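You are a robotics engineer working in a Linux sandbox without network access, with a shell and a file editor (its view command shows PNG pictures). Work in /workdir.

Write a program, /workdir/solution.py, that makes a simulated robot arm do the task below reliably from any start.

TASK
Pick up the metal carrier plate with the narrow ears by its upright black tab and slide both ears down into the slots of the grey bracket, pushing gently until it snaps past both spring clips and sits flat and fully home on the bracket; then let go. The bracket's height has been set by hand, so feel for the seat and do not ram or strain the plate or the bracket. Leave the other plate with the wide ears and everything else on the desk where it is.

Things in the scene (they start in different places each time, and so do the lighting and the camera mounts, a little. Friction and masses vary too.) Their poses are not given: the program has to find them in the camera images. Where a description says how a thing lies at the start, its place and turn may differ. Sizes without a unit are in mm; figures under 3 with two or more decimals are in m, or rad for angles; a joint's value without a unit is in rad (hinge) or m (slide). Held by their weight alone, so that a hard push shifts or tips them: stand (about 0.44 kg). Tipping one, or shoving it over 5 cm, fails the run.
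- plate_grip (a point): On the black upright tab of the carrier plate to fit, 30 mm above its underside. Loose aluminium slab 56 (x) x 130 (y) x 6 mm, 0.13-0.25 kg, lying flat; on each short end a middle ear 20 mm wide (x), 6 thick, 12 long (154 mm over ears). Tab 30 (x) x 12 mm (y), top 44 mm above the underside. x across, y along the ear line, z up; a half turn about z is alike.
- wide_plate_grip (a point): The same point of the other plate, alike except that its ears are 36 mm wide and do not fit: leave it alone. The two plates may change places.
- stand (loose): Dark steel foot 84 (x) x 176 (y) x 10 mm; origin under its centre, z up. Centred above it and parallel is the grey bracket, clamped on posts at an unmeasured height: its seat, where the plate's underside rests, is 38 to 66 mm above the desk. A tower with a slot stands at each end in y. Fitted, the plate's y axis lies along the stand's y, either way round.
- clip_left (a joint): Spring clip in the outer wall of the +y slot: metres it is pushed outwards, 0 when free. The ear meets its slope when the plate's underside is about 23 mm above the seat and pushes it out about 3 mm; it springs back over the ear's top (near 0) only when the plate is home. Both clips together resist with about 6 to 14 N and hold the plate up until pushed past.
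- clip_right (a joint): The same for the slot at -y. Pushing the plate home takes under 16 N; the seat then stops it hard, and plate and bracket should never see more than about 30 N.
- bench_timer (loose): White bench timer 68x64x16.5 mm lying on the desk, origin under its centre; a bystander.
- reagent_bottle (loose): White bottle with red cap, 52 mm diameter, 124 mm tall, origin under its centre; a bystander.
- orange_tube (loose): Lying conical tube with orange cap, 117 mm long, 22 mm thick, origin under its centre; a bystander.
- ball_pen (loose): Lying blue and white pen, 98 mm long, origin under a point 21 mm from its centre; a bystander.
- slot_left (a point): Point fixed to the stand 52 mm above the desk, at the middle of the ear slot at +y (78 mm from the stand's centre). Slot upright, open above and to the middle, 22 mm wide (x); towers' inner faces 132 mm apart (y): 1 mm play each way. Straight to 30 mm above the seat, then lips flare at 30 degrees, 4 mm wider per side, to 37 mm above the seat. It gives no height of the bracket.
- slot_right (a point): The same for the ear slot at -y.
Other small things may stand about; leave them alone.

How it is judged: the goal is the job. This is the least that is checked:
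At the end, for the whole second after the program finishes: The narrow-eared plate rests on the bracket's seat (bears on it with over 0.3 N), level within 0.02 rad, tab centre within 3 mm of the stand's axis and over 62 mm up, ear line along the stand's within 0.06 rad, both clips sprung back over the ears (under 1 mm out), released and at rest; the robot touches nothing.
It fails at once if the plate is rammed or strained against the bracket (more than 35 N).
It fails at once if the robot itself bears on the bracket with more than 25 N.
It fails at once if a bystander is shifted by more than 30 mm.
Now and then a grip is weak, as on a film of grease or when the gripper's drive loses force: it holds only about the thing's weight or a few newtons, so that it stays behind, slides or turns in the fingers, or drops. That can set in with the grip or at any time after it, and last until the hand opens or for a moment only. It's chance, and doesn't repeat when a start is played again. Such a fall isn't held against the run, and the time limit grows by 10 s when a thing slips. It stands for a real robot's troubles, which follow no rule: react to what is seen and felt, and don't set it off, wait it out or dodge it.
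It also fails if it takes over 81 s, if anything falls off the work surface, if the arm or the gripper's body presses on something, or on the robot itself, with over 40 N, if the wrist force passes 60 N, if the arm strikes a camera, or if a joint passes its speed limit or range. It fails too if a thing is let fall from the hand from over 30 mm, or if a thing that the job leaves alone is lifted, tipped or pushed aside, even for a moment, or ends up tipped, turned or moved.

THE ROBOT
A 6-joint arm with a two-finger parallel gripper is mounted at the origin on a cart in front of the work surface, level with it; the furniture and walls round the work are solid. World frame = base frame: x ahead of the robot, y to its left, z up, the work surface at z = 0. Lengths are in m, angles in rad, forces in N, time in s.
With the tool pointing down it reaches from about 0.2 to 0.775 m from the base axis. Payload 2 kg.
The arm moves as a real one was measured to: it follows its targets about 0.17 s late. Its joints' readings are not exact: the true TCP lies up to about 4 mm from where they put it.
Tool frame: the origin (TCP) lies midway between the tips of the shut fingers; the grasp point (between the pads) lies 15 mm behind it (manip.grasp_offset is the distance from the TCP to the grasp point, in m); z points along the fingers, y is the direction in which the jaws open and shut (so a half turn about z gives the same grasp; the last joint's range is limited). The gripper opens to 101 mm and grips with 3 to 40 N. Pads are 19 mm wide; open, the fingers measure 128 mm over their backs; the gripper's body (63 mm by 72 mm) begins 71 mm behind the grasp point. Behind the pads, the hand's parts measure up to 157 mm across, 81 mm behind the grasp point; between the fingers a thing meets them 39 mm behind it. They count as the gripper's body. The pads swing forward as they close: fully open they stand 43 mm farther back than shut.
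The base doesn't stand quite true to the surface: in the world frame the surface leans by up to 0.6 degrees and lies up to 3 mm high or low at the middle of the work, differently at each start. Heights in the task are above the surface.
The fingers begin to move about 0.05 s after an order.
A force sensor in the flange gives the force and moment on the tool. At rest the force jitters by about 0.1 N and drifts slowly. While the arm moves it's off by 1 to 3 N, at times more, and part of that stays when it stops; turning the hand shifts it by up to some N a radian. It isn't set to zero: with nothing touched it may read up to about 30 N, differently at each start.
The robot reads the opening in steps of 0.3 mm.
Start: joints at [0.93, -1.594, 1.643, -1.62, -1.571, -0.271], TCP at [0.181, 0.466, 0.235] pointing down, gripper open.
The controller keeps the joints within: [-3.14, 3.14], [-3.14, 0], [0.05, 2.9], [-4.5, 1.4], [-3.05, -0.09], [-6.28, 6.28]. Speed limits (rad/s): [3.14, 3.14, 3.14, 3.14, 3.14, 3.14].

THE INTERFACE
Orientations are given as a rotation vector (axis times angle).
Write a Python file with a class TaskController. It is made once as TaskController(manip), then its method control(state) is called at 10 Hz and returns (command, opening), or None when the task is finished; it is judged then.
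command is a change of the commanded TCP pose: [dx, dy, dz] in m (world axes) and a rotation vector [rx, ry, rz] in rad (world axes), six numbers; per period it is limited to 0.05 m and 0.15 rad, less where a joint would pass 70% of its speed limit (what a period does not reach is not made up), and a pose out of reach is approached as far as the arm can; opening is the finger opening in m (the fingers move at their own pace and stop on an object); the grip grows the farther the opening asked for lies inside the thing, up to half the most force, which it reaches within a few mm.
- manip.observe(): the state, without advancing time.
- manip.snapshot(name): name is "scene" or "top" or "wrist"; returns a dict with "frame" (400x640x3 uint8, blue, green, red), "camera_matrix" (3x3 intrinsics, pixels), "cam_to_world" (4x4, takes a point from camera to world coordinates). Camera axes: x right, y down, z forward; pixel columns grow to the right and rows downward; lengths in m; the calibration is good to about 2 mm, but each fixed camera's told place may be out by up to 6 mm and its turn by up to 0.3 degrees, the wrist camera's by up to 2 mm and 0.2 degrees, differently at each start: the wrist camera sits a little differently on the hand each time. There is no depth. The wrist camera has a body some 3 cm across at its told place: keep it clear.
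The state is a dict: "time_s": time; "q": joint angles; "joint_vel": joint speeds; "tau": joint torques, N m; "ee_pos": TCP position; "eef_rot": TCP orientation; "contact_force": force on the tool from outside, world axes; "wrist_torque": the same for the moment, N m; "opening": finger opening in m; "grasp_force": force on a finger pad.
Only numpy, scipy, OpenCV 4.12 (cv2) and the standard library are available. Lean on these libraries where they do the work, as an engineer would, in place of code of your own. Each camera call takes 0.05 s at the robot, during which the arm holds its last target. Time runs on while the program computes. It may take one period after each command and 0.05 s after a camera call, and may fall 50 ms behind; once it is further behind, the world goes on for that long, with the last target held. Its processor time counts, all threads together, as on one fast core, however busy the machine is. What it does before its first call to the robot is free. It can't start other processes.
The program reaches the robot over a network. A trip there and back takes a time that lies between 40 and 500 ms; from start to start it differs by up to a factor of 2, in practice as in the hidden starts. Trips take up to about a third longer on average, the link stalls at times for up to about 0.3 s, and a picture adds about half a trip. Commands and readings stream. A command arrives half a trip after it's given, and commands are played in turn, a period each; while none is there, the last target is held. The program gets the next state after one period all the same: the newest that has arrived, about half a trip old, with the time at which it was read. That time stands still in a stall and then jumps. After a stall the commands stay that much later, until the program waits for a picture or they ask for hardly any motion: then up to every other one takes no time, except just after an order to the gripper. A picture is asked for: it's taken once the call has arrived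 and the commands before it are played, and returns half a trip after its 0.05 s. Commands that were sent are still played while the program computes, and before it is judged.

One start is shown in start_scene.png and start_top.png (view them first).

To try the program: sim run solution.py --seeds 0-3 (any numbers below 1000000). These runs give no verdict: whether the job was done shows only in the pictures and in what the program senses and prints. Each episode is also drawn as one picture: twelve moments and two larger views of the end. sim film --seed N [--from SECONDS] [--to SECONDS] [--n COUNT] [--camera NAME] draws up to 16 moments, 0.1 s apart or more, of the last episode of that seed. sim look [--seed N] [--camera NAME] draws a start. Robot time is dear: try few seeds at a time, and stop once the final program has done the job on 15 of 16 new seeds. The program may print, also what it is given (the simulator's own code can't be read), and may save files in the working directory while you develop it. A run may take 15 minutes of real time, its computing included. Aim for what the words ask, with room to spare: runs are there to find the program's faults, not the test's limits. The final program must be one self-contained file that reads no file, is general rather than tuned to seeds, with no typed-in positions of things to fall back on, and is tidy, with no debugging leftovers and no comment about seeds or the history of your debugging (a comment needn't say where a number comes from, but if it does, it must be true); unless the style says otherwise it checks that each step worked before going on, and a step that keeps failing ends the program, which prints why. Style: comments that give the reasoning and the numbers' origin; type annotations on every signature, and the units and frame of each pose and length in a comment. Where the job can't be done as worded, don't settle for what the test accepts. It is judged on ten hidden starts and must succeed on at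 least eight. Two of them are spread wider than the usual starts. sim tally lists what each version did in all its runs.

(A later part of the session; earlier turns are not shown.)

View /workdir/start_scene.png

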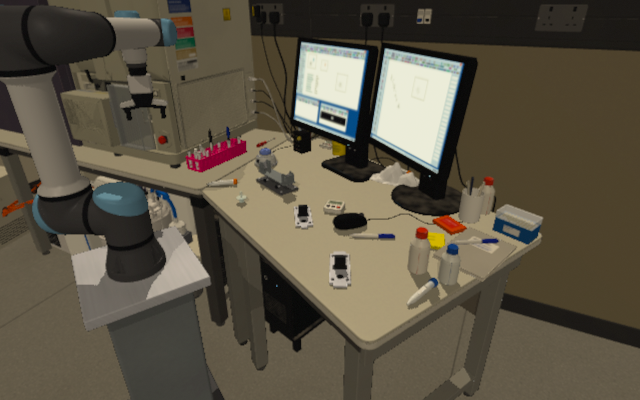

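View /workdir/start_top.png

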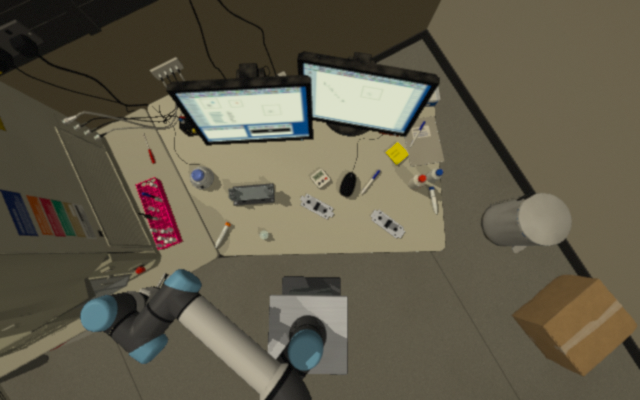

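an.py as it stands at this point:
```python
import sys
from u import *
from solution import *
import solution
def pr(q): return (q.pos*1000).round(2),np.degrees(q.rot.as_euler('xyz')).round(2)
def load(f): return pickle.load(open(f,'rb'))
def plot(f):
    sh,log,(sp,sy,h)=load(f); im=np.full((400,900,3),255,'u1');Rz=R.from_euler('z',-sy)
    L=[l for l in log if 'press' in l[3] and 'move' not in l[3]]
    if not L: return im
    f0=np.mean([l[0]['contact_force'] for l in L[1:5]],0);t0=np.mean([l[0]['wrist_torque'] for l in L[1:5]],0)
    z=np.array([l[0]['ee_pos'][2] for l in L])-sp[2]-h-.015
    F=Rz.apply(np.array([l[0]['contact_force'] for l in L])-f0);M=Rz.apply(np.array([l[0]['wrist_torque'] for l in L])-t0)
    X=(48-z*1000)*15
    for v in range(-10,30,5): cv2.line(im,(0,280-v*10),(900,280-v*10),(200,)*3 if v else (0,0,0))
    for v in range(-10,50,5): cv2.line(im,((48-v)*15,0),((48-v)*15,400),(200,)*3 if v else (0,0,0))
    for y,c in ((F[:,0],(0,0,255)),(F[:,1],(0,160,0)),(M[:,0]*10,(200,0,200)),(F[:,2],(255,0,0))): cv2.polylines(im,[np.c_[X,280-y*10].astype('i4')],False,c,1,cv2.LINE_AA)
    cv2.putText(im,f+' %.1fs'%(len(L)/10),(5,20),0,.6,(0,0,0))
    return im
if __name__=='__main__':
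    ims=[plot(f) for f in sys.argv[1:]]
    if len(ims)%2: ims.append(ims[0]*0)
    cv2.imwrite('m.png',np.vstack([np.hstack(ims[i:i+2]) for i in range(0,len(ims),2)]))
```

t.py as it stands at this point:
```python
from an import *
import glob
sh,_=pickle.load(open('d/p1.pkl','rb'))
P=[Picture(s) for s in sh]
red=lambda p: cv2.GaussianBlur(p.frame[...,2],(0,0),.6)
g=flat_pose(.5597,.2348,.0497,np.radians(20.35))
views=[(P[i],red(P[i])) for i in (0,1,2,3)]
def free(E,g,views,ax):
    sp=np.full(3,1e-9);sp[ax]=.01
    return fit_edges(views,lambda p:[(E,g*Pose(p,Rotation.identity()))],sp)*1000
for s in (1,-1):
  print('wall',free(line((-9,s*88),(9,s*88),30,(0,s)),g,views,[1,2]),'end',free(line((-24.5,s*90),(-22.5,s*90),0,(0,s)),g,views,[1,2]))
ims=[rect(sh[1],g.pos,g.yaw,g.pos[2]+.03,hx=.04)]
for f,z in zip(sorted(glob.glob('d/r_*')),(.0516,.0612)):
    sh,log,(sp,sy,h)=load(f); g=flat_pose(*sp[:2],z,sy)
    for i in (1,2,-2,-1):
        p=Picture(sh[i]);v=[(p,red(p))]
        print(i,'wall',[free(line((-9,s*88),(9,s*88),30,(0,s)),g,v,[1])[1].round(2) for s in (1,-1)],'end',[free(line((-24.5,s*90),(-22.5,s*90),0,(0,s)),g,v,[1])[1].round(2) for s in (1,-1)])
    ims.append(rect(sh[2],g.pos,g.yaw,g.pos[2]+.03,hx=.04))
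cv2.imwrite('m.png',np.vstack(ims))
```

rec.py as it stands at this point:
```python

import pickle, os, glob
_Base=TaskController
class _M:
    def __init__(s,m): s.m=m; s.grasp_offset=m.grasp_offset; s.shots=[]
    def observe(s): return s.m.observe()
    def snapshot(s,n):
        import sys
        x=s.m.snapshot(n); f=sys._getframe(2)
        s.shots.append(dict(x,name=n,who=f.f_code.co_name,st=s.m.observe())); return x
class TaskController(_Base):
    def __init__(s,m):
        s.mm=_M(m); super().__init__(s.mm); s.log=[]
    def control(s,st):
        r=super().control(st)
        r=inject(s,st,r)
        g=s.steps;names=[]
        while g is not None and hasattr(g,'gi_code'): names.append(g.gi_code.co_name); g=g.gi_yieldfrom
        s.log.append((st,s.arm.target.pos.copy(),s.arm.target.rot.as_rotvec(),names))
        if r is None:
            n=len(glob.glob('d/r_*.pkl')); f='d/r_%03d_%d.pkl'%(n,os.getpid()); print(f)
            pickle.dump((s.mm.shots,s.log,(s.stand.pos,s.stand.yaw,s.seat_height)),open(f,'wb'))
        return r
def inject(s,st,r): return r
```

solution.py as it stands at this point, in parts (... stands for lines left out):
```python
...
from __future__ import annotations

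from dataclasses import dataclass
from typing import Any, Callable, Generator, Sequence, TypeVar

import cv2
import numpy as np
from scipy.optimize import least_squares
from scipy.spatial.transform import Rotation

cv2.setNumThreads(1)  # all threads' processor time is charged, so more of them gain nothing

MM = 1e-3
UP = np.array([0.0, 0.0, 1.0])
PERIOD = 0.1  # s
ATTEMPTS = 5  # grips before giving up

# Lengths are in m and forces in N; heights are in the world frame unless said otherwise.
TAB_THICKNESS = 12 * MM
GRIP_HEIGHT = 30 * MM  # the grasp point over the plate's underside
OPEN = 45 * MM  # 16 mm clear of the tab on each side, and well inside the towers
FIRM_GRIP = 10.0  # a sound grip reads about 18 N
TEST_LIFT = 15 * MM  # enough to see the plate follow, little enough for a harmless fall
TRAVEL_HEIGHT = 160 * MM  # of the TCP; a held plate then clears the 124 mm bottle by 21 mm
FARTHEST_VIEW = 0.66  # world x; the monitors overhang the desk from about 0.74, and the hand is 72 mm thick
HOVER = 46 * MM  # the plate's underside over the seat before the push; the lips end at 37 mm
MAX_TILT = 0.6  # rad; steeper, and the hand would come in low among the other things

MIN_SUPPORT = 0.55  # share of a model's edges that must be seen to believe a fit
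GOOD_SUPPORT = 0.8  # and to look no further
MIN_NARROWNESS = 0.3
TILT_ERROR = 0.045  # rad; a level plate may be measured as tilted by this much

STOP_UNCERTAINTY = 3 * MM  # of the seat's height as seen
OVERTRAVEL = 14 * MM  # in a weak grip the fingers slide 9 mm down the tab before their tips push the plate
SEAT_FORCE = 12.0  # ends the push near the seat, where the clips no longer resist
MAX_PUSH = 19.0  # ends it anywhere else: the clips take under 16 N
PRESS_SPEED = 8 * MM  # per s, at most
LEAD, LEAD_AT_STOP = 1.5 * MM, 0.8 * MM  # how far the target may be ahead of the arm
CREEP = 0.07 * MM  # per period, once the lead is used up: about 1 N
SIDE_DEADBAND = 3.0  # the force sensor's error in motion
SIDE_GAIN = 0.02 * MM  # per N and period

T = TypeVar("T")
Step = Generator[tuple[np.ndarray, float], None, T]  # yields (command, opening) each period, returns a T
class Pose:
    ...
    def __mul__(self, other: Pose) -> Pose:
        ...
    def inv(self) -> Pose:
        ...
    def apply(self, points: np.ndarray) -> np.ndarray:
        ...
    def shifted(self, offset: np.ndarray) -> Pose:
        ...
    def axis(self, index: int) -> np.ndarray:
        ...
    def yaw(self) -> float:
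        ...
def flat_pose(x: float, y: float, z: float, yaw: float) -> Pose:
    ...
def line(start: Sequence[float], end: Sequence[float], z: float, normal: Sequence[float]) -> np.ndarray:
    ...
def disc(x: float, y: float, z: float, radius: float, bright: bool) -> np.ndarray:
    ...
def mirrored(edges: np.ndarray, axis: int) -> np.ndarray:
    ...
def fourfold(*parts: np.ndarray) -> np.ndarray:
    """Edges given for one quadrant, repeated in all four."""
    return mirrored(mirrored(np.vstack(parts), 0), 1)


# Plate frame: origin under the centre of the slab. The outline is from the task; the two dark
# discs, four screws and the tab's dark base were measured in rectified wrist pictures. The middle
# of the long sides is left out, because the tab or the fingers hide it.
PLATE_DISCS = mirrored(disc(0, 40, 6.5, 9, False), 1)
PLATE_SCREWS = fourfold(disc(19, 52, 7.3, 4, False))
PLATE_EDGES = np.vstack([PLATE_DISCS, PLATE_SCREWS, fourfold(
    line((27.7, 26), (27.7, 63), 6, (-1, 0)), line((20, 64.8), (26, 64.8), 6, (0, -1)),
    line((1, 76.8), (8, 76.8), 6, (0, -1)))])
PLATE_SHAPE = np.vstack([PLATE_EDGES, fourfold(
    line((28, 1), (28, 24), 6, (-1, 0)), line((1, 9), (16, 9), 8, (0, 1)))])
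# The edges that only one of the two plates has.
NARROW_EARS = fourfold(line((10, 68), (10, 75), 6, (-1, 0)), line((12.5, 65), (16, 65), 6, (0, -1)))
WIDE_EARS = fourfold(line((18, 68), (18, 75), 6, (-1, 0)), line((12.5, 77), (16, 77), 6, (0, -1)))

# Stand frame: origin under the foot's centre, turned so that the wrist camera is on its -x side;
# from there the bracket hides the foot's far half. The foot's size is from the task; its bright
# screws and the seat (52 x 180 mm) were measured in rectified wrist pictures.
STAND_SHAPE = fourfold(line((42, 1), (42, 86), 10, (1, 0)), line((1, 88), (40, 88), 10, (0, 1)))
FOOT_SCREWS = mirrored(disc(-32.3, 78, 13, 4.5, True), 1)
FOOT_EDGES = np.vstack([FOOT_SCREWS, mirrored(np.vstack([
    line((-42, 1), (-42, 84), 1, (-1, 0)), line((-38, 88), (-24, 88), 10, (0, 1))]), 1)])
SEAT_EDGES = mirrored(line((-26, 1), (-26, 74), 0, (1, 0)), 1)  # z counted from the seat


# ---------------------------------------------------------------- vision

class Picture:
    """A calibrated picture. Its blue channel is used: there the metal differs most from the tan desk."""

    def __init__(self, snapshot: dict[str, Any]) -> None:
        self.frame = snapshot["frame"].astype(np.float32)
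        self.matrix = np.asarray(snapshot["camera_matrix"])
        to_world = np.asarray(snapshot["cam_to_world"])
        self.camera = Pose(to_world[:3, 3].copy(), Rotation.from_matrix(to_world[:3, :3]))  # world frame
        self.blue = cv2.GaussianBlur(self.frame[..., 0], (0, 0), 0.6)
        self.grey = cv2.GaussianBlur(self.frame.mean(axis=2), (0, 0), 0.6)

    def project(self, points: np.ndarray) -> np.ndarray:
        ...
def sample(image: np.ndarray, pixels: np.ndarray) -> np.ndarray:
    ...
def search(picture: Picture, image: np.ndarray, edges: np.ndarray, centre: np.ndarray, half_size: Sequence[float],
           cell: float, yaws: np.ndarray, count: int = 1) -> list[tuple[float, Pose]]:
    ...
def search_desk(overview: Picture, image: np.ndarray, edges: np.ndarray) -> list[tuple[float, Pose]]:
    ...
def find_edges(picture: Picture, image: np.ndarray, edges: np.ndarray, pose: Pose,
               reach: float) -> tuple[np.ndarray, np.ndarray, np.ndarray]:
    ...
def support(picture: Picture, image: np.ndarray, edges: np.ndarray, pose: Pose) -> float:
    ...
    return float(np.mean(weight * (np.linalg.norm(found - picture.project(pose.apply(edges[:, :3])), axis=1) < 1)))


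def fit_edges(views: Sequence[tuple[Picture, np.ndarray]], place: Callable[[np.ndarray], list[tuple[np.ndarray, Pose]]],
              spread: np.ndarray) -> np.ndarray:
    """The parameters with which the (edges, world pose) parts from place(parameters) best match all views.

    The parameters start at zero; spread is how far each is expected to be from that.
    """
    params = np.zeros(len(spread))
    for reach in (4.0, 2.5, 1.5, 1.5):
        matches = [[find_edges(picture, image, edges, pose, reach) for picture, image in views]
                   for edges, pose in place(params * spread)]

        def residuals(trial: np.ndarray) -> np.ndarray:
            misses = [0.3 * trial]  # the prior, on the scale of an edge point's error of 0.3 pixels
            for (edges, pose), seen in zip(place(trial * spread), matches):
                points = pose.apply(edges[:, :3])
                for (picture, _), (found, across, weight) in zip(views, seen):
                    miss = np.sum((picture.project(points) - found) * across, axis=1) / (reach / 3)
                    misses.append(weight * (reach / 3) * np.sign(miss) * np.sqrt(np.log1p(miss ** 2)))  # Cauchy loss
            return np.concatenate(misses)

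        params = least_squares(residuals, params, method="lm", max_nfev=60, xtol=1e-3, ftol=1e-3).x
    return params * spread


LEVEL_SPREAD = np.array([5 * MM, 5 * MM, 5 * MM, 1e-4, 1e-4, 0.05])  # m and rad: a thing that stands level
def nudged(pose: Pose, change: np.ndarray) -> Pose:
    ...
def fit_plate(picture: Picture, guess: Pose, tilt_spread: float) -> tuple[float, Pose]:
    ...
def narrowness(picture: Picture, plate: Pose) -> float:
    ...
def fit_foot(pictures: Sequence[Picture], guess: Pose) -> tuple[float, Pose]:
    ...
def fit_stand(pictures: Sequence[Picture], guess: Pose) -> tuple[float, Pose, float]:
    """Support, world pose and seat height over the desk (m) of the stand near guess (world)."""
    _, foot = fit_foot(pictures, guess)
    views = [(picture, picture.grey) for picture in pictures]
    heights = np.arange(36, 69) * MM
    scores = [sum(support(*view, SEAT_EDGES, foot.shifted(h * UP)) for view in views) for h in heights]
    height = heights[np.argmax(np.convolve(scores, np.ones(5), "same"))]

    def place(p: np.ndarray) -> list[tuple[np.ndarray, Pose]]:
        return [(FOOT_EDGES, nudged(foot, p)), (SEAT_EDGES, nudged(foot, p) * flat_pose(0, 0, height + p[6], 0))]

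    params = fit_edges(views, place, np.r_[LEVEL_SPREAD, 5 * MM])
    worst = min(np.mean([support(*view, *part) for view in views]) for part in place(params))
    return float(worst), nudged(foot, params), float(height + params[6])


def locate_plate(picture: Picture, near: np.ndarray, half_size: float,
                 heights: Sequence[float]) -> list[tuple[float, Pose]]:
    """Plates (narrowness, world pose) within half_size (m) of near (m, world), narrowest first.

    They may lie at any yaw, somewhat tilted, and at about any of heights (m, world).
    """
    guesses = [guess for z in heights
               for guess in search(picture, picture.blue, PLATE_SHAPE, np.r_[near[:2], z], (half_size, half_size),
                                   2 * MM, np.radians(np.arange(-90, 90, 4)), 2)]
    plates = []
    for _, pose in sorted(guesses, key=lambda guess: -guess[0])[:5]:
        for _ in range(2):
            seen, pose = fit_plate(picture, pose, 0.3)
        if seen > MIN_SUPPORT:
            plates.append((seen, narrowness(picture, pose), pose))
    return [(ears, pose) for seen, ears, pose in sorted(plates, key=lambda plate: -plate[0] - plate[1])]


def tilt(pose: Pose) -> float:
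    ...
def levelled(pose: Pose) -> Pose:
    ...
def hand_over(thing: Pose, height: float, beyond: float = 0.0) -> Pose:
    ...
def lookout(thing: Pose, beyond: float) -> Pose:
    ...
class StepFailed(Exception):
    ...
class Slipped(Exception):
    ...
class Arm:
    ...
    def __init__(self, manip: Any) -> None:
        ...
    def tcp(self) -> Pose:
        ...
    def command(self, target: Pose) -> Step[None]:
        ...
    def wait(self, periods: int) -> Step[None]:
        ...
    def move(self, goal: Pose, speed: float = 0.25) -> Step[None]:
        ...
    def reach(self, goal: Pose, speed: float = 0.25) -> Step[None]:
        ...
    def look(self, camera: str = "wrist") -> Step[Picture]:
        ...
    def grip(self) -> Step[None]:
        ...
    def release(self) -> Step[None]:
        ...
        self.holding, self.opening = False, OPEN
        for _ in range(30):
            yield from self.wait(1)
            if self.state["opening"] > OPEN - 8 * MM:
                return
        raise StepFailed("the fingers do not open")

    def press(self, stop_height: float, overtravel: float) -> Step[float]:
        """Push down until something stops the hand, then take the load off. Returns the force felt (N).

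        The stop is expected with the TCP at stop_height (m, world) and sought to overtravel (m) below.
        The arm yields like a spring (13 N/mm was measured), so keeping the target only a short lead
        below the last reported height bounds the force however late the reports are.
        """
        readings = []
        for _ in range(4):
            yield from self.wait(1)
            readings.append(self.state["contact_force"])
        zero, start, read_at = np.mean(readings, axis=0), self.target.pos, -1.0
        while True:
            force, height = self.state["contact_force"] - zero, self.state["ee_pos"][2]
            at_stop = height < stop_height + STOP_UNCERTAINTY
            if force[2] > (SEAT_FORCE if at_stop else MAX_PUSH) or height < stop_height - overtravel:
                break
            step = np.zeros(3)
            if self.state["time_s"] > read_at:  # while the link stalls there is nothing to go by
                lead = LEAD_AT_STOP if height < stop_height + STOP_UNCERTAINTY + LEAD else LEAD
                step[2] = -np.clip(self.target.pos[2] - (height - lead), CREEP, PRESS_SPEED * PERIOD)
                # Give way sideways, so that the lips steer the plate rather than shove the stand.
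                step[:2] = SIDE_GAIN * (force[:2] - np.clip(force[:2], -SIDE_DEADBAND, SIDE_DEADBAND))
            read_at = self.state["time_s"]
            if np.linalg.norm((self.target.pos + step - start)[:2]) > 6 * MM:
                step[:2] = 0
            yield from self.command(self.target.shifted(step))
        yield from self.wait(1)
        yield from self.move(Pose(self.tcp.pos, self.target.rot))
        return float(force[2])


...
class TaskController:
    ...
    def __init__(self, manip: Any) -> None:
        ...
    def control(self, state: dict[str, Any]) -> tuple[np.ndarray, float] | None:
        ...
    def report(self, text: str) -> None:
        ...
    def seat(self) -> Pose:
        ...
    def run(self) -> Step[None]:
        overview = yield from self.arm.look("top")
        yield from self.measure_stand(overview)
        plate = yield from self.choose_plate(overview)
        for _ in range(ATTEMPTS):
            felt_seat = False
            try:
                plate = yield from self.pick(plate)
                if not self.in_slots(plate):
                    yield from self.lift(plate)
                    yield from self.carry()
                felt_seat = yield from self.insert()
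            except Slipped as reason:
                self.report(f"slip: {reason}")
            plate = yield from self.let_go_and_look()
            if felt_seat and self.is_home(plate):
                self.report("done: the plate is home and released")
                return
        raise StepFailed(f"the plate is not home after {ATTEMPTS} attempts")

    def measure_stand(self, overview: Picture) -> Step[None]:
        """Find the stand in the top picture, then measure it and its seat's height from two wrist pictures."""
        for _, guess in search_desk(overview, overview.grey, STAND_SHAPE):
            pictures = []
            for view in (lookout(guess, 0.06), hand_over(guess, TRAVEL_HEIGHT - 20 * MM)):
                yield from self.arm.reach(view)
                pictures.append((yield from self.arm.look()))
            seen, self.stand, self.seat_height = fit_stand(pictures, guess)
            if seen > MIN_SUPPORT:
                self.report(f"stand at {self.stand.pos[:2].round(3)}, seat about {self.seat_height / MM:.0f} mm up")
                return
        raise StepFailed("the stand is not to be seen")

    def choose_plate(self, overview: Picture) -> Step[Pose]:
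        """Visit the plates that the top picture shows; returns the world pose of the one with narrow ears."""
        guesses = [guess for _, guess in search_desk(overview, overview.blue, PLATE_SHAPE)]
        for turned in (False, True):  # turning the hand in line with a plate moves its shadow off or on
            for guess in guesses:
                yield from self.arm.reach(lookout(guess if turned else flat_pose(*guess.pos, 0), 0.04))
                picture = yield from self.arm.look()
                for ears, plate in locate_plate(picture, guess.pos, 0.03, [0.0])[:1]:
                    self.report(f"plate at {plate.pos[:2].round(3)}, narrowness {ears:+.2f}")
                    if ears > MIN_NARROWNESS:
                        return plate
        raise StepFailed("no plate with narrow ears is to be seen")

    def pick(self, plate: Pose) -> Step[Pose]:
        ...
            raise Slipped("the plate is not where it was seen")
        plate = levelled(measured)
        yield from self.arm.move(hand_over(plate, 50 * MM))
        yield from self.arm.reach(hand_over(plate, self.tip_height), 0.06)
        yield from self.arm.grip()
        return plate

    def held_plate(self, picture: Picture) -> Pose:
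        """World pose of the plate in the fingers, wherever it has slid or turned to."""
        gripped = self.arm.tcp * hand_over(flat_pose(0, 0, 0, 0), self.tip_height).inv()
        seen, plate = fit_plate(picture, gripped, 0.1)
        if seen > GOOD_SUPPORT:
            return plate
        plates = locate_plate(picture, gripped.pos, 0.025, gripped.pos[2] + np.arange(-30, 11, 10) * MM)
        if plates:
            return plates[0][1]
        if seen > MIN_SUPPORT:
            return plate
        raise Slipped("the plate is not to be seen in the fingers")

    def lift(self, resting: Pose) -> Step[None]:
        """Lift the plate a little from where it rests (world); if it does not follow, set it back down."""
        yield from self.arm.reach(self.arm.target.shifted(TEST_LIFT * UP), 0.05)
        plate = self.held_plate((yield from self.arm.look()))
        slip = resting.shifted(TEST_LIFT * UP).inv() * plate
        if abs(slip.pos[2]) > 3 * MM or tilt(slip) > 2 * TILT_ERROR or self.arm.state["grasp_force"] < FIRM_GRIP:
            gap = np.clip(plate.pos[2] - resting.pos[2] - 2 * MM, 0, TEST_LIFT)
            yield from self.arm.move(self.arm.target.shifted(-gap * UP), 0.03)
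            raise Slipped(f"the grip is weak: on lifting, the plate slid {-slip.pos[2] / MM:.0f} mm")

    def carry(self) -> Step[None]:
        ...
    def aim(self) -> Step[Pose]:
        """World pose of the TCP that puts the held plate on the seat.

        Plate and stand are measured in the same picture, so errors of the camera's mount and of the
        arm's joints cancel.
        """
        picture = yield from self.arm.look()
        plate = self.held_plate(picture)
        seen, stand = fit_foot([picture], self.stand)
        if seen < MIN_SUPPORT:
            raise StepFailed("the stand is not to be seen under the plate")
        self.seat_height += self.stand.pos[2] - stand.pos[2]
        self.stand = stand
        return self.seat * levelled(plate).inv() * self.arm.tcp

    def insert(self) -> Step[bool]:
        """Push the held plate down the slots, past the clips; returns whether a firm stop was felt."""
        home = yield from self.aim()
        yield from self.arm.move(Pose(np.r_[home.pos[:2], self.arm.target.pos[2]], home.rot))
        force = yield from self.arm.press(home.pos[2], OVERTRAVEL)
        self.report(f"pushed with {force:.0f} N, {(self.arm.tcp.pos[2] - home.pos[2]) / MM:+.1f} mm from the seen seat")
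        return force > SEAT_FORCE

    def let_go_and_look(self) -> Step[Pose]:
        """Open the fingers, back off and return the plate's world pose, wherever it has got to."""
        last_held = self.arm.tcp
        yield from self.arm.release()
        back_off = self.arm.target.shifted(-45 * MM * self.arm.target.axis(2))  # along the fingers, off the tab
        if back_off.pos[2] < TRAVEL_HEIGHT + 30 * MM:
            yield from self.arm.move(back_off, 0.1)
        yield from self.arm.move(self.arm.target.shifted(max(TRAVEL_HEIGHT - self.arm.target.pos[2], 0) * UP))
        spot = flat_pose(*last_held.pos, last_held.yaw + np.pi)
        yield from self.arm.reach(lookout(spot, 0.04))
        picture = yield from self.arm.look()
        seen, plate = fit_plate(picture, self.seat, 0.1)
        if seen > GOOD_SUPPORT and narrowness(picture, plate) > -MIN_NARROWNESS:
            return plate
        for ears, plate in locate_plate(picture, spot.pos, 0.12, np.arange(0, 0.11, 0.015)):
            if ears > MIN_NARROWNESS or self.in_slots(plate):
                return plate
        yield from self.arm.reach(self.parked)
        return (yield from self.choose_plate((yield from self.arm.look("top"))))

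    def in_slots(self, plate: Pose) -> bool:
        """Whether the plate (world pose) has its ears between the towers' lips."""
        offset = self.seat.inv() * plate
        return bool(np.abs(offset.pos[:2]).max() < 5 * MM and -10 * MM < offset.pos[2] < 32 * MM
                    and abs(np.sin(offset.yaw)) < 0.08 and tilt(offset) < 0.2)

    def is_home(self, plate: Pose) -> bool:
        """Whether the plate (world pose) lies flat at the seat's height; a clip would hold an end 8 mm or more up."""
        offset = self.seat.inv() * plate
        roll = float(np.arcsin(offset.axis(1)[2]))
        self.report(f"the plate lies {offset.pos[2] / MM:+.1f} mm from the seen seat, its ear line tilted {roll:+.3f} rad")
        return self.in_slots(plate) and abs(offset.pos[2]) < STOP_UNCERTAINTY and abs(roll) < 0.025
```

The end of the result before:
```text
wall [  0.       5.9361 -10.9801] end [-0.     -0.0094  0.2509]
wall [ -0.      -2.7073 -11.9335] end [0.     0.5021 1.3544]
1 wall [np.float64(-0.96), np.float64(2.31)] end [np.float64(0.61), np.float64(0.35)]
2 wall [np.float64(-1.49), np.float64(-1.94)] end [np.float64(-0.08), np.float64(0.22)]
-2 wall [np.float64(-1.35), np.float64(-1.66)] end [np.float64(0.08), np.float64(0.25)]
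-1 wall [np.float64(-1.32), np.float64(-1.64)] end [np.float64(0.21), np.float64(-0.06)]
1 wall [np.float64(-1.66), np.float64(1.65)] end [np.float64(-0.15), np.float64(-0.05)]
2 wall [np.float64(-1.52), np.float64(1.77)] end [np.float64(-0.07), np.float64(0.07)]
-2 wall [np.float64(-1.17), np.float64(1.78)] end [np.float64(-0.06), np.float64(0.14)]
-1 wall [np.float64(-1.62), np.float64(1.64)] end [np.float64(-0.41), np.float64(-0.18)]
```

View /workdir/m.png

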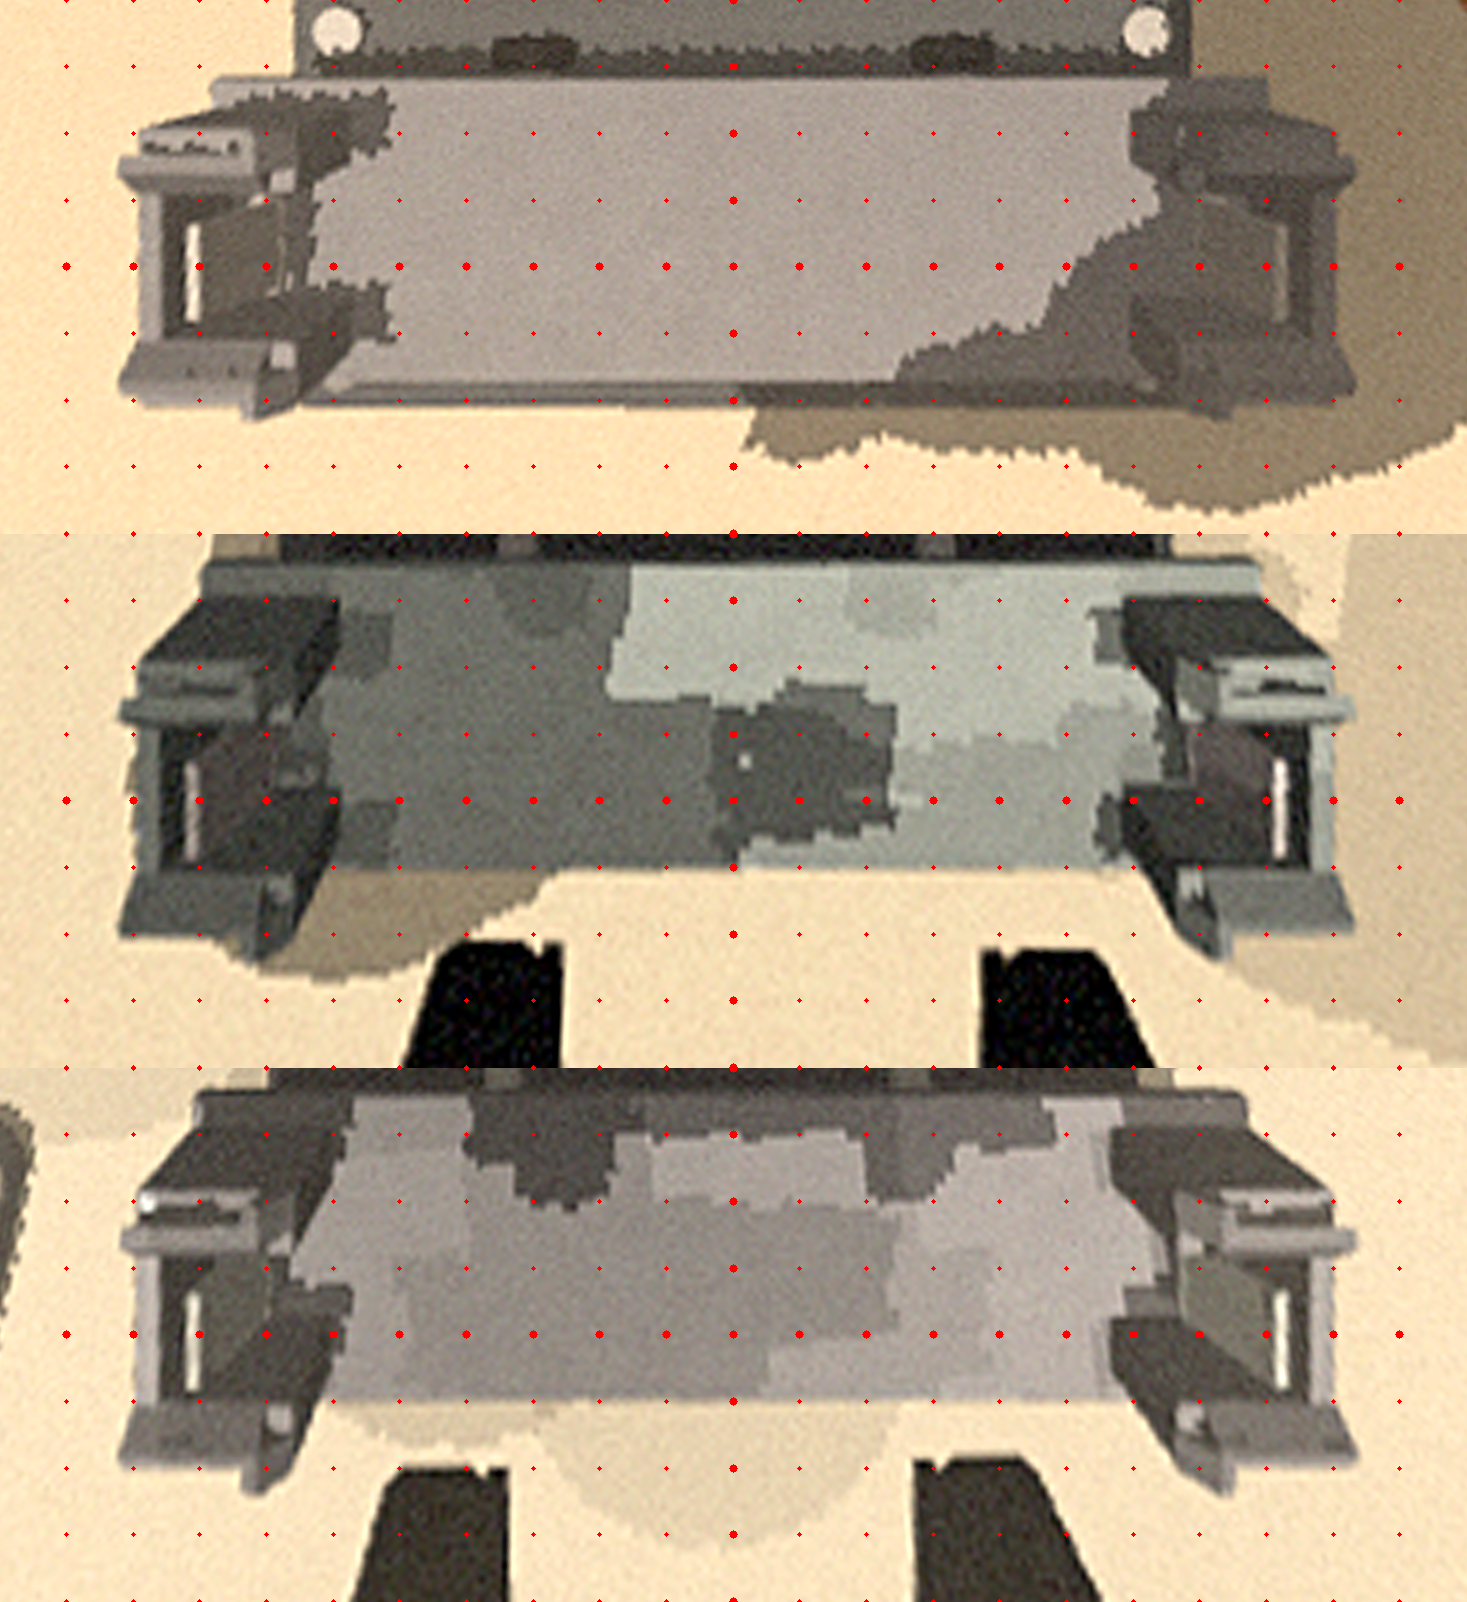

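```bash
cd /workdir; python3 - <<'E'
s=open('solution.py').read()
def rep(a,b,n=1):
    global s
    assert s.count(a)>=1,a
    s=s.replace(a,b)
rep("""SEAT_EDGES = mirrored(line((-26, 1), (-26, 74), 0, (1, 0)), 1)  # z counted from the seat
""","""# The bracket's edges have z counted from the seat. The seat's long edge merges with its side face, so it
# gives the height only roughly; the bracket's apparent length, end to end, gives it to about a millimetre.
SEAT_SIDE = mirrored(line((-26, 1), (-26, 74), 0, (1, 0)), 1)
BRACKET_ENDS = mirrored(np.vstack([
    line((-24.5, 90), (-22.5, 90), 0, (0, 1)), line((-24, 90), (-23, 90), 0, (0, 1)),
    line((-19.5, 89.7), (-17, 89.7), 30, (0, 1)), line((-7, 89.7), (7, 89.7), 30, (0, 1))]), 1)
""")
rep('''"""A calibrated picture. Its blue channel is used: there the metal differs most from the tan desk."""''',
'''"""A calibrated picture. Against the tan desk the plates are brightest in blue, the stand darkest in red."""''')
rep("self.grey = cv2.GaussianBlur(self.frame.mean(axis=2), (0, 0), 0.6)","self.red = cv2.GaussianBlur(self.frame[..., 2], (0, 0), 0.6)")
rep("self.frame","frame"); rep(".grey",".red")
a=s.index("    heights = np.arange(36");b=s.index("def locate_plate")
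s=s[:a]+'''    heights = np.arange(35, 70) * MM  # the task's 38 to 66 mm, and the foot's error
    side, ends = (np.array([sum(support(*view, edges, foot.shifted(h * UP)) for view in views) for h in heights])
                  for edges in (SEAT_SIDE, BRACKET_ENDS))
    height = heights[np.argmax(gaussian_filter1d(ends + 0.5 * maximum_filter1d(side, 9), 1.0))]

    def place(p: np.ndarray) -> list[tuple[np.ndarray, Pose]]:
        return [(FOOT_EDGES, nudged(foot, p)), (BRACKET_ENDS, nudged(foot, p) * flat_pose(0, 0, height + p[6], 0))]

    params = fit_edges(views, place, np.r_[LEVEL_SPREAD, 5 * MM], (2.0, 1.5, 1.5))
    seen = np.mean([support(*view, *part) for view in views for part in place(params)])
    return float(seen), nudged(foot, params), float(height + params[6])


'''+s[b:]
rep("from scipy.optimize","from scipy.ndimage import gaussian_filter1d, maximum_filter1d\nfrom scipy.optimize")
rep("              spread: np.ndarray) -> np.ndarray:","              spread: np.ndarray, reaches: Sequence[float] = (4.0, 2.5, 1.5, 1.5)) -> np.ndarray:")
rep("spread is how far each is expected to be from that.","spread is how far each is expected to be from that. The edges are\n    sought anew for each of reaches (pixels).")
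rep("for reach in (4.0, 2.5, 1.5, 1.5):","for reach in reaches:")
# snap
rep("-> Step[float]:\n        \"\"\"Push down until something stops the hand, then take the load off. Returns the force felt (N).\n",
 "-> Step[tuple[float, float]]:\n        \"\"\"Push down until something stops the hand, then take the load off.\n\n        Returns the final force and the snap (N): how far the force had fallen just before the stop.")
rep("""        while True:
            force, height = self.state["contact_force"] - zero, self.state["ee_pos"][2]
""","""        trace = []
        while True:
            force, height = self.state["contact_force"] - zero, self.state["ee_pos"][2]
            trace.append((height, force[2]))
""")
rep("        return float(force[2])\n","""        heights, pushes = np.transpose(trace)
        falls = np.maximum.accumulate(pushes) - pushes
        return float(force[2]), float(falls[heights < height + 2 * MM].max())
""")
rep("""        force = yield from self.arm.press(home.pos[2], OVERTRAVEL)
        self.report(f"pushed with {force:.0f} N, {(self.arm.tcp.pos[2] - home.pos[2]) / MM:+.1f} mm from the seen seat")
""","""        force, snap = yield from self.arm.press(home.pos[2], OVERTRAVEL)
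        above = self.arm.tcp.pos[2] - home.pos[2]
        self.report(f"felt a snap of {snap:.1f} N, then {force:.0f} N at {above / MM:+.1f} mm from the seen seat")
        if force > SEAT_FORCE and snap > MIN_SNAP and 0 < above < 2 * STOP_UNCERTAINTY:
            self.seat_height += above  # a stop right after the snap is the seat, whatever the pictures said
""")
rep("STOP_UNCERTAINTY = 3 * MM","STOP_UNCERTAINTY = 3.5 * MM")
rep("PRESS_SPEED = 8","MIN_SNAP = 5.0  # as the clips spring back they pull the plate in; the force was seen to fall by 8 to 9 N\nPRESS_SPEED = 8")
rep("abs(roll) < 0.025","abs(roll) < 0.035")
rep("from the seen seat, its ear","from the seat, its ear")
open('solution.py','w').write(s)
r=open('rec.py').read()
r=r.replace("        if r is None:\n","        if r is None or (st['time_s']>78 and not hasattr(s,'dumped')):\n            s.dumped=1\n")
open('rec.py','w').write(r)
E
cat > t.py <<'E'
from an import *
import glob
for f in sorted(glob.glob('d/r_*')):
    sh,log,(sp,sy,h)=load(f); g=flat_pose(*sp,sy); print(f)
    P=[Picture(s) for s in sh]
    for v in ([1],[2],[1,2]):
        s,q,hh=fit_stand([P[i] for i in v],g);print(v,round(s,2),*pr(q),round(hh*1000,1),round((hh+q.pos[2])*1000,1))
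    for s,p in zip(sh,P):
        if s['who']=='aim':
            s_,q=fit_foot([p],g);print('aim',round(s_,2),*pr(q))
    s,q=fit_plate(P[-1],g.shifted(UP*h),.1);print('plate',round(s,2),*pr(q))
E
python3 t.py; cat solution.py rec.py > dev.py; sim run dev.py --seeds 20,23,25,28
```

```text
d/r_000_1630.pkl
[1] 1.0 [444.28  79.75   0.27] [-0.    0.    6.87] 52.1 52.4
[2] 0.96 [444.9   79.35   0.04] [-0.   -0.    6.93] 52.3 52.4
[1, 2] 0.97 [444.42  79.56   1.4 ] [-0.   0.   6.9] 50.8 52.2
aim 1.0 [444.66  79.24   0.32] [-0.   -0.    6.93]
aim 1.0 [445.12  79.31  -0.06] [-0.   -0.    6.85]
plate 1.0 [444.97  79.24  51.62] [-0.03  0.29  7.  ]
d/r_001_1632.pkl
[1] 0.96 [663.16 156.08   5.03] [-0.   -0.   -7.18] 56.9 61.9
[2] 0.98 [663.2  156.2    4.89] [-0.   -0.   -7.22] 57.0 61.9
[1, 2] 0.97 [663.17 156.14   4.97] [-0.  -0.  -7.2] 57.0 61.9
aim 0.99 [663.14 156.04   4.79] [-0.    0.   -7.26]
aim 0.98 [663.52 156.21   4.43] [-0.   -0.   -7.13]
plate 1.0 [663.91 156.04  61.22] [ 0.09 -0.81 -7.02]
seed 20: ran (42.25 s, 0.84 s of it while the program computed)
  peaks (forces smoothed over 0.04 s; joint_speed as a share of its limit): {'wrist_N': 13.57, 'joint_speed': 0.55}
  printed:
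      5.4 s  stand at [0.46  0.246], seat about 48 mm up
      9.0 s  plate at [ 0.506 -0.283], narrowness +0.94
     37.6 s  felt a snap of 6.9 N, then 12 N at +1.9 mm from the seen seat
     40.9 s  the plate lies +0.3 mm from the seat, its ear line tilted +0.003 rad
     40.9 s  done: the plate is home and released
    d/r_003_1799.pkl
seed 23: ran (43.47 s, 0.92 s of it while the program computed)
  peaks (forces smoothed over 0.04 s; joint_speed as a share of its limit): {'wrist_N': 12.82, 'joint_speed': 0.52}
  printed:
      5.3 s  stand at [0.622 0.197], seat about 57 mm up
      7.8 s  plate at [ 0.505 -0.088], narrowness -0.94
     10.3 s  plate at [ 0.396 -0.426], narrowness +0.99
     38.8 s  felt a snap of 9.7 N, then 13 N at -0.1 mm from the seen seat
     42.1 s  the plate lies -0.2 mm from the seat, its ear line tilted +0.004 rad
     42.1 s  done: the plate is home and released
    d/r_005_1803.pkl
seed 25: ran (38.08 s, 0.82 s of it while the program computed)
  peaks (forces smoothed over 0.04 s; joint_speed as a share of its limit): {'wrist_N': 12.77, 'joint_speed': 0.55}
  printed:
      5.1 s  stand at [0.551 0.102], seat about 38 mm up
      7.5 s  plate at [ 0.456 -0.164], narrowness +0.99
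     33.5 s  felt a snap of 8.2 N, then 13 N at -1.1 mm from the seen seat
     36.7 s  the plate lies -1.2 mm from the seat, its ear line tilted +0.006 rad
     36.7 s  done: the plate is home and released
    d/r_004_1804.pkl
seed 28: ran (37.03 s, 0.84 s of it while the program computed)
  peaks (forces smoothed over 0.04 s; joint_speed as a share of its limit): {'wrist_N': 13.0, 'joint_speed': 0.54}
  printed:
      4.6 s  stand at [0.496 0.325], seat about 40 mm up
      7.0 s  plate at [0.445 0.037], narrowness +0.98
     32.4 s  felt a snap of 7.8 N, then 12 N at -0.8 mm from the seen seat
     35.6 s  the plate lies -0.4 mm from the seat, its ear line tilted +0.003 rad
     35.6 s  done: the plate is home and released
    d/r_002_1802.pkl
seed 20 drawn, picture: /workdir/pics/film_11_20.png
seed 23 drawn, picture: /workdir/pics/film_11_23.png
seed 25 drawn, picture: /workdir/pics/film_11_25.png
seed 28 drawn, picture: /workdir/pics/film_11_28.png
4 run
```

```bash
cd /workdir; python3 - <<'E'
from an import *
sh,log,_=load('d/r_001_1632.pkl')
for l in log:
    if 13.2<l[0]['time_s']<16: print(round(l[0]['time_s'],2),round(l[0]['opening']*1000,1),round(l[0]['grasp_force'],1),l[0]['ee_pos'][2].round(3),l[0]['contact_force'].round(1),l[3][1:3])
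s=open('solution.py').read()
def rep(a,b):
    global s
    assert s.count(a)==1,a
    s=s.replace(a,b)
a=s.index("        for _ in range(ATTEMPTS):");b=s.index("    def measure_stand")
s=s[:a]+'''        time_limit = TIME_LIMIT
        for _ in range(ATTEMPTS):
            force = snap = 0.0
            try:
                plate = yield from self.pick(plate)
                if not self.in_slots(plate):
                    yield from self.lift(plate)
                    yield from self.carry()
                force, snap = yield from self.insert()
            except Slipped as reason:
                self.report(f"slip: {reason}")
                time_limit = TIME_LIMIT + SLIP_ALLOWANCE
            plate = yield from self.let_go_and_look()
            if force > SEAT_FORCE and self.is_home(plate, snap > MIN_SNAP):
                self.report("done: the plate is home and released")
                return
            if self.arm.state["time_s"] > time_limit - SHORTEST_ATTEMPT:
                raise StepFailed("the plate is not known to be home, and there is no time for another attempt")
        raise StepFailed(f"the plate is not home after {ATTEMPTS} attempts")

'''+s[b:]
rep("ATTEMPTS = 5  # grips before giving up\n","ATTEMPTS = 5  # grips before giving up\nTIME_LIMIT, SLIP_ALLOWANCE = 81.0, 10.0  # s, from the task\nSHORTEST_ATTEMPT = 12.0  # s: gripping the plate in the slots and pushing again\n")
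a=s.index("    def held_plate");b=s.index("    def lift")
s=s[:a]+'''    def look_at_held_plate(self) -> Step[tuple[Picture, Pose]]:
        """A wrist picture, and the world pose of the plate in it, wherever it has slid or turned in the fingers."""
        for _ in range(3):
            picture = yield from self.arm.look()
            gripped = self.arm.tcp * hand_over(flat_pose(0, 0, 0, 0), self.tip_height).inv()
            seen, plate = fit_plate(picture, gripped, 0.1)
            if seen > GOOD_SUPPORT:
                return picture, plate
            plates = locate_plate(picture, gripped.pos, 0.025, gripped.pos[2] + np.arange(-30, 11, 10) * MM)
            if plates or seen > MIN_SUPPORT:
                return picture, plates[0][1] if plates else plate
            yield from self.arm.wait(4)  # if it has just fallen, the fingers will tell in a moment
        # Opening the fingers now might drop it, so this is not treated as a slip.
        raise StepFailed("the fingers hold something, but the plate is not to be seen in them")

    def track_stand(self, picture: Picture) -> bool:
        """Update the stand's pose, since a contact may have shifted it; returns whether the picture shows it."""
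        seen, stand = fit_foot([picture], self.stand)
        if seen > MIN_SUPPORT:
            self.seat_height += self.stand.pos[2] - stand.pos[2]  # the seat stays at its height in the world
            self.stand = stand
        return seen > MIN_SUPPORT

'''+s[b:]
rep("plate = self.held_plate((yield from self.arm.look()))","_, plate = yield from self.look_at_held_plate()")
a=s.index("        picture = yield from self.arm.look()\n        plate = self.held_plate");b=s.index("        return self.seat * levelled")
s=s[:a]+'''        picture, plate = yield from self.look_at_held_plate()
        if not self.track_stand(picture):
            raise StepFailed("the stand is not to be seen under the plate")
'''+s[b:]
rep('''Step[bool]:
        """Push the held plate down the slots, past the clips; returns whether a firm stop was felt."""''','''Step[tuple[float, float]]:
        """Push the held plate down the slots, past the clips; returns the final force and the snap felt (N)."""''')
a=s.index("        if force > SEAT_FORCE and snap > MIN_SNAP and 0");b=s.index("    def let_go_and_look")
s=s[:a]+"        return force, snap\n\n"+s[b:]
rep('''        back_off = self.arm.target.shifted(-45 * MM * self.arm.target.axis(2))  # along the fingers, off the tab
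        if back_off.pos[2] < TRAVEL_HEIGHT + 30 * MM:
            yield from self.arm.move(back_off, 0.1)
        yield from self.arm.move(self.arm.target.shifted(max(TRAVEL_HEIGHT - self.arm.target.pos[2], 0) * UP))
''','''        headroom = TRAVEL_HEIGHT - self.arm.target.pos[2]
        if headroom > 5 * MM:  # back off along the fingers until they are off the tab, then straight up
            clear = self.arm.target.shifted(-min(headroom, 45 * MM) * self.arm.target.axis(2))
            yield from self.arm.move(clear, 0.1)
            yield from self.arm.move(clear.shifted((TRAVEL_HEIGHT - clear.pos[2]) * UP))
''')
rep('''        seen, plate = fit_plate(picture, self.seat, 0.1)
        if seen > GOOD_SUPPORT and narrowness(picture, plate) > -MIN_NARROWNESS:
            return plate
''','''        if np.linalg.norm((spot.pos - self.stand.pos)[:2]) < 0.12 and self.track_stand(picture):
            seen, plate = fit_plate(picture, self.seat, 0.1)
            if seen > GOOD_SUPPORT:
                return plate
''')
a=s.index("    def is_home")
s=s[:a]+'''    def is_home(self, plate: Pose, snapped: bool) -> bool:
        """Whether the plate (world pose), pushed to a firm stop, lies flat at the seat's height.

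        The clips resist most about 9 mm above the seat; one of them holding its end up would tilt the
        ear line by 0.06 rad. If their snap was felt, the height as seen is given more slack.
        """
        offset = self.seat.inv() * plate
        roll = float(np.arcsin(offset.axis(1)[2]))
        self.report(f"the plate lies {offset.pos[2] / MM:+.1f} mm from the seen seat, ear line tilted {roll:+.3f} rad")
        slack = STOP_UNCERTAINTY * (2 if snapped else 1)
        return self.in_slots(plate) and offset.pos[2] < slack and abs(roll) < 0.035
'''
rep("fall by 8 to 9 N","fall by 7 to 10 N")
open('solution.py','w').write(s)
E
cat > inj.py <<'E'
def inject(s,st,r):
    if r is None: return r
    g=s.steps;names=[]
    while g is not None and hasattr(g,'gi_code'): names.append(g.gi_code.co_name); g=g.gi_yieldfrom
    d=s.__dict__
    if 't0' not in d and s.arm.holding:
        p=st['ee_pos']; dist=np.linalg.norm((p-s.stand.pos)[:2]); up=p[2]-s.seat.pos[2]-.015
        if eval(COND): s.t0=st['time_s']; print('INJECT',s.t0,p)
    if 't0' in d and 'over' not in d:
        if st['time_s']>s.t0+DUR or not s.arm.holding: s.over=1
        else: return r[0],OPENING
    return r
E
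mk(){ (cat solution.py rec.py inj.py; echo "COND='''$2''';DUR=$3;OPENING=$4") > $1; }
mk devA.py '"carry" in names and p[2]>.15 and p[1]>-0.13' 0.4 0.03
mk devB.py '"press" in names and up<.04' 0.5 0.03
mk devC.py '"press" in names and up<.04' 100 0.0119
mk devD.py '"carry" in names and dist<.07' 0.4 0.03
sim run devA.py --seeds 23; sim run devB.py --seeds 28; sim run devC.py --seeds 25; sim run devD.py --seeds 22
```

```text
13.21 45.0 0.0 0.024 [9.3 3.3 5.7] ['pick', 'reach']
13.31 45.0 0.0 0.023 [9.4 3.3 5.8] ['pick', 'grip']
13.41 45.0 0.0 0.023 [9.7 3.4 6.1] ['pick', 'grip']
13.51 45.0 0.0 0.023 [9.5 3.2 6. ] ['pick', 'grip']
13.6 35.8 0.0 0.023 [10.   3.2  6.2] ['pick', 'grip']
13.72 21.0 0.0 0.023 [9.7 3.2 6.2] ['pick', 'grip']
13.8 11.5 18.4 0.023 [10.6  3.4  8.7] ['pick', 'grip']
13.9 11.5 18.9 0.023 [9.7 3.3 7.2] ['pick', 'grip']
14.01 11.5 18.9 0.023 [9.6 3.4 7.7] ['lift', 'reach']
14.11 11.5 18.9 0.023 [9.8 3.5 7.6] ['lift', 'reach']
14.21 11.5 18.9 0.023 [10.   3.2  7.4] ['lift', 'reach']
14.31 11.5 18.7 0.023 [9.7 2.8 4.6] ['lift', 'reach']
14.41 11.5 18.7 0.024 [8.9 3.3 3.3] ['lift', 'reach']
14.52 11.5 18.7 0.027 [8.8 3.8 3.6] ['lift', 'reach']
14.61 11.5 18.7 0.031 [9.3 3.4 3.4] ['lift', 'reach']
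14.71 11.5 18.7 0.034 [9.3 3.3 3.7] ['lift', 'reach']
14.82 11.5 18.7 0.036 [9.5 3.5 3.7] ['lift', 'reach']
14.9 11.5 18.7 0.037 [9.5 3.4 3.9] ['lift', 'look']
15.02 11.5 18.7 0.037 [9.5 3.4 3.7] ['carry', 'move']
15.38 11.5 18.7 0.037 [9.6 3.4 3.3] ['carry', 'move']
15.49 11.5 18.7 0.037 [9.8 2.8 3.4] ['carry', 'move']
15.56 11.5 18.7 0.039 [9.4 3.  3.1] ['carry', 'move']
15.68 11.5 14.5 0.045 [8.7 3.3 3.9] ['carry', 'move']
15.78 1.6 0.0 0.056 [9.3 3.7 5.2] ['let_go_and_look', 'release']
15.88 0.0 0.0 0.07 [8.9 3.2 5.7] ['let_go_and_look', 'release']
15.97 -0.0 0.0 0.085 [9.5 3.4 4.5] ['let_go_and_look', 'release']
seed 23: ran (54.73 s, 2.23 s of it while the program computed)
  peaks (forces smoothed over 0.04 s; joint_speed as a share of its limit): {'wrist_N': 12.0, 'joint_speed': 0.51}
  printed:
      5.3 s  stand at [0.622 0.197], seat about 57 mm up
      7.8 s  plate at [ 0.505 -0.088], narrowness -0.95
     10.3 s  plate at [ 0.396 -0.426], narrowness +0.99
    INJECT 19.7917 [ 0.51227533 -0.10869215  0.16278822]
     20.8 s  slip: the plate has left the fingers
     50.0 s  felt a snap of 8.6 N, then 12 N at -0.1 mm from the seen seat
     53.3 s  the plate lies -0.2 mm from the seen seat, ear line tilted +0.002 rad
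     53.3 s  done: the plate is home and released
    d/r_006_1896.pkl
seed 23 drawn, picture: /workdir/pics/film_12_23.png
1 run
seed 28: ran (30.79 s, 0.97 s of it while the program computed)
  peaks (forces smoothed over 0.04 s; joint_speed as a share of its limit): {'wrist_N': 19.37, 'joint_speed': 0.53}
  printed:
      4.6 s  stand at [0.496 0.325], seat about 40 mm up
      7.0 s  plate at [0.445 0.037], narrowness +0.98
    INJECT 20.0417 [0.49735527 0.32579313 0.09958452]
     26.3 s  felt a snap of 3.5 N, then 19 N at +21.6 mm from the seen seat
     29.3 s  the plate lies -0.5 mm from the seen seat, ear line tilted -0.001 rad
     29.3 s  done: the plate is home and released
    d/r_007_1916.pkl
seed 28 drawn, picture: /workdir/pics/film_13_28.png
1 run
seed 25: ran (54.22 s, 0.94 s of it while the program computed)
  peaks (forces smoothed over 0.04 s; joint_speed as a share of its limit): {'wrist_N': 13.15, 'joint_speed': 0.55}
  printed:
      5.1 s  stand at [0.551 0.102], seat about 38 mm up
      7.5 s  plate at [ 0.456 -0.164], narrowness +1.00
    INJECT 21.2333 [0.55212473 0.10337218 0.09664094]
     49.6 s  felt a snap of 2.2 N, then 13 N at -11.4 mm from the seen seat
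     52.8 s  the plate lies -0.6 mm from the seen seat, ear line tilted -0.019 rad
     52.8 s  done: the plate is home and released
    d/r_008_1935.pkl
seed 25 drawn, picture: /workdir/pics/film_14_25.png
1 run
seed 22: ran (35.88 s, 1.32 s of it while the program computed)
  peaks (forces smoothed over 0.04 s; joint_speed as a share of its limit): {'wrist_N': 15.89, 'joint_speed': 0.59}
  printed:
      5.4 s  stand at [0.444 0.08 ], seat about 51 mm up
      8.3 s  plate at [ 0.551 -0.279], narrowness +0.98
    INJECT 16.9833 [0.45813738 0.03521438 0.16119798]
     18.3 s  slip: the plate has left the fingers
     31.4 s  felt a snap of 5.0 N, then 14 N at -0.9 mm from the seen seat
     34.4 s  the plate lies -0.5 mm from the seen seat, ear line tilted -0.026 rad
     34.4 s  done: the plate is home and released
    d/r_009_1954.pkl
seed 22 drawn, picture: /workdir/pics/film_15_22.png
1 run
```

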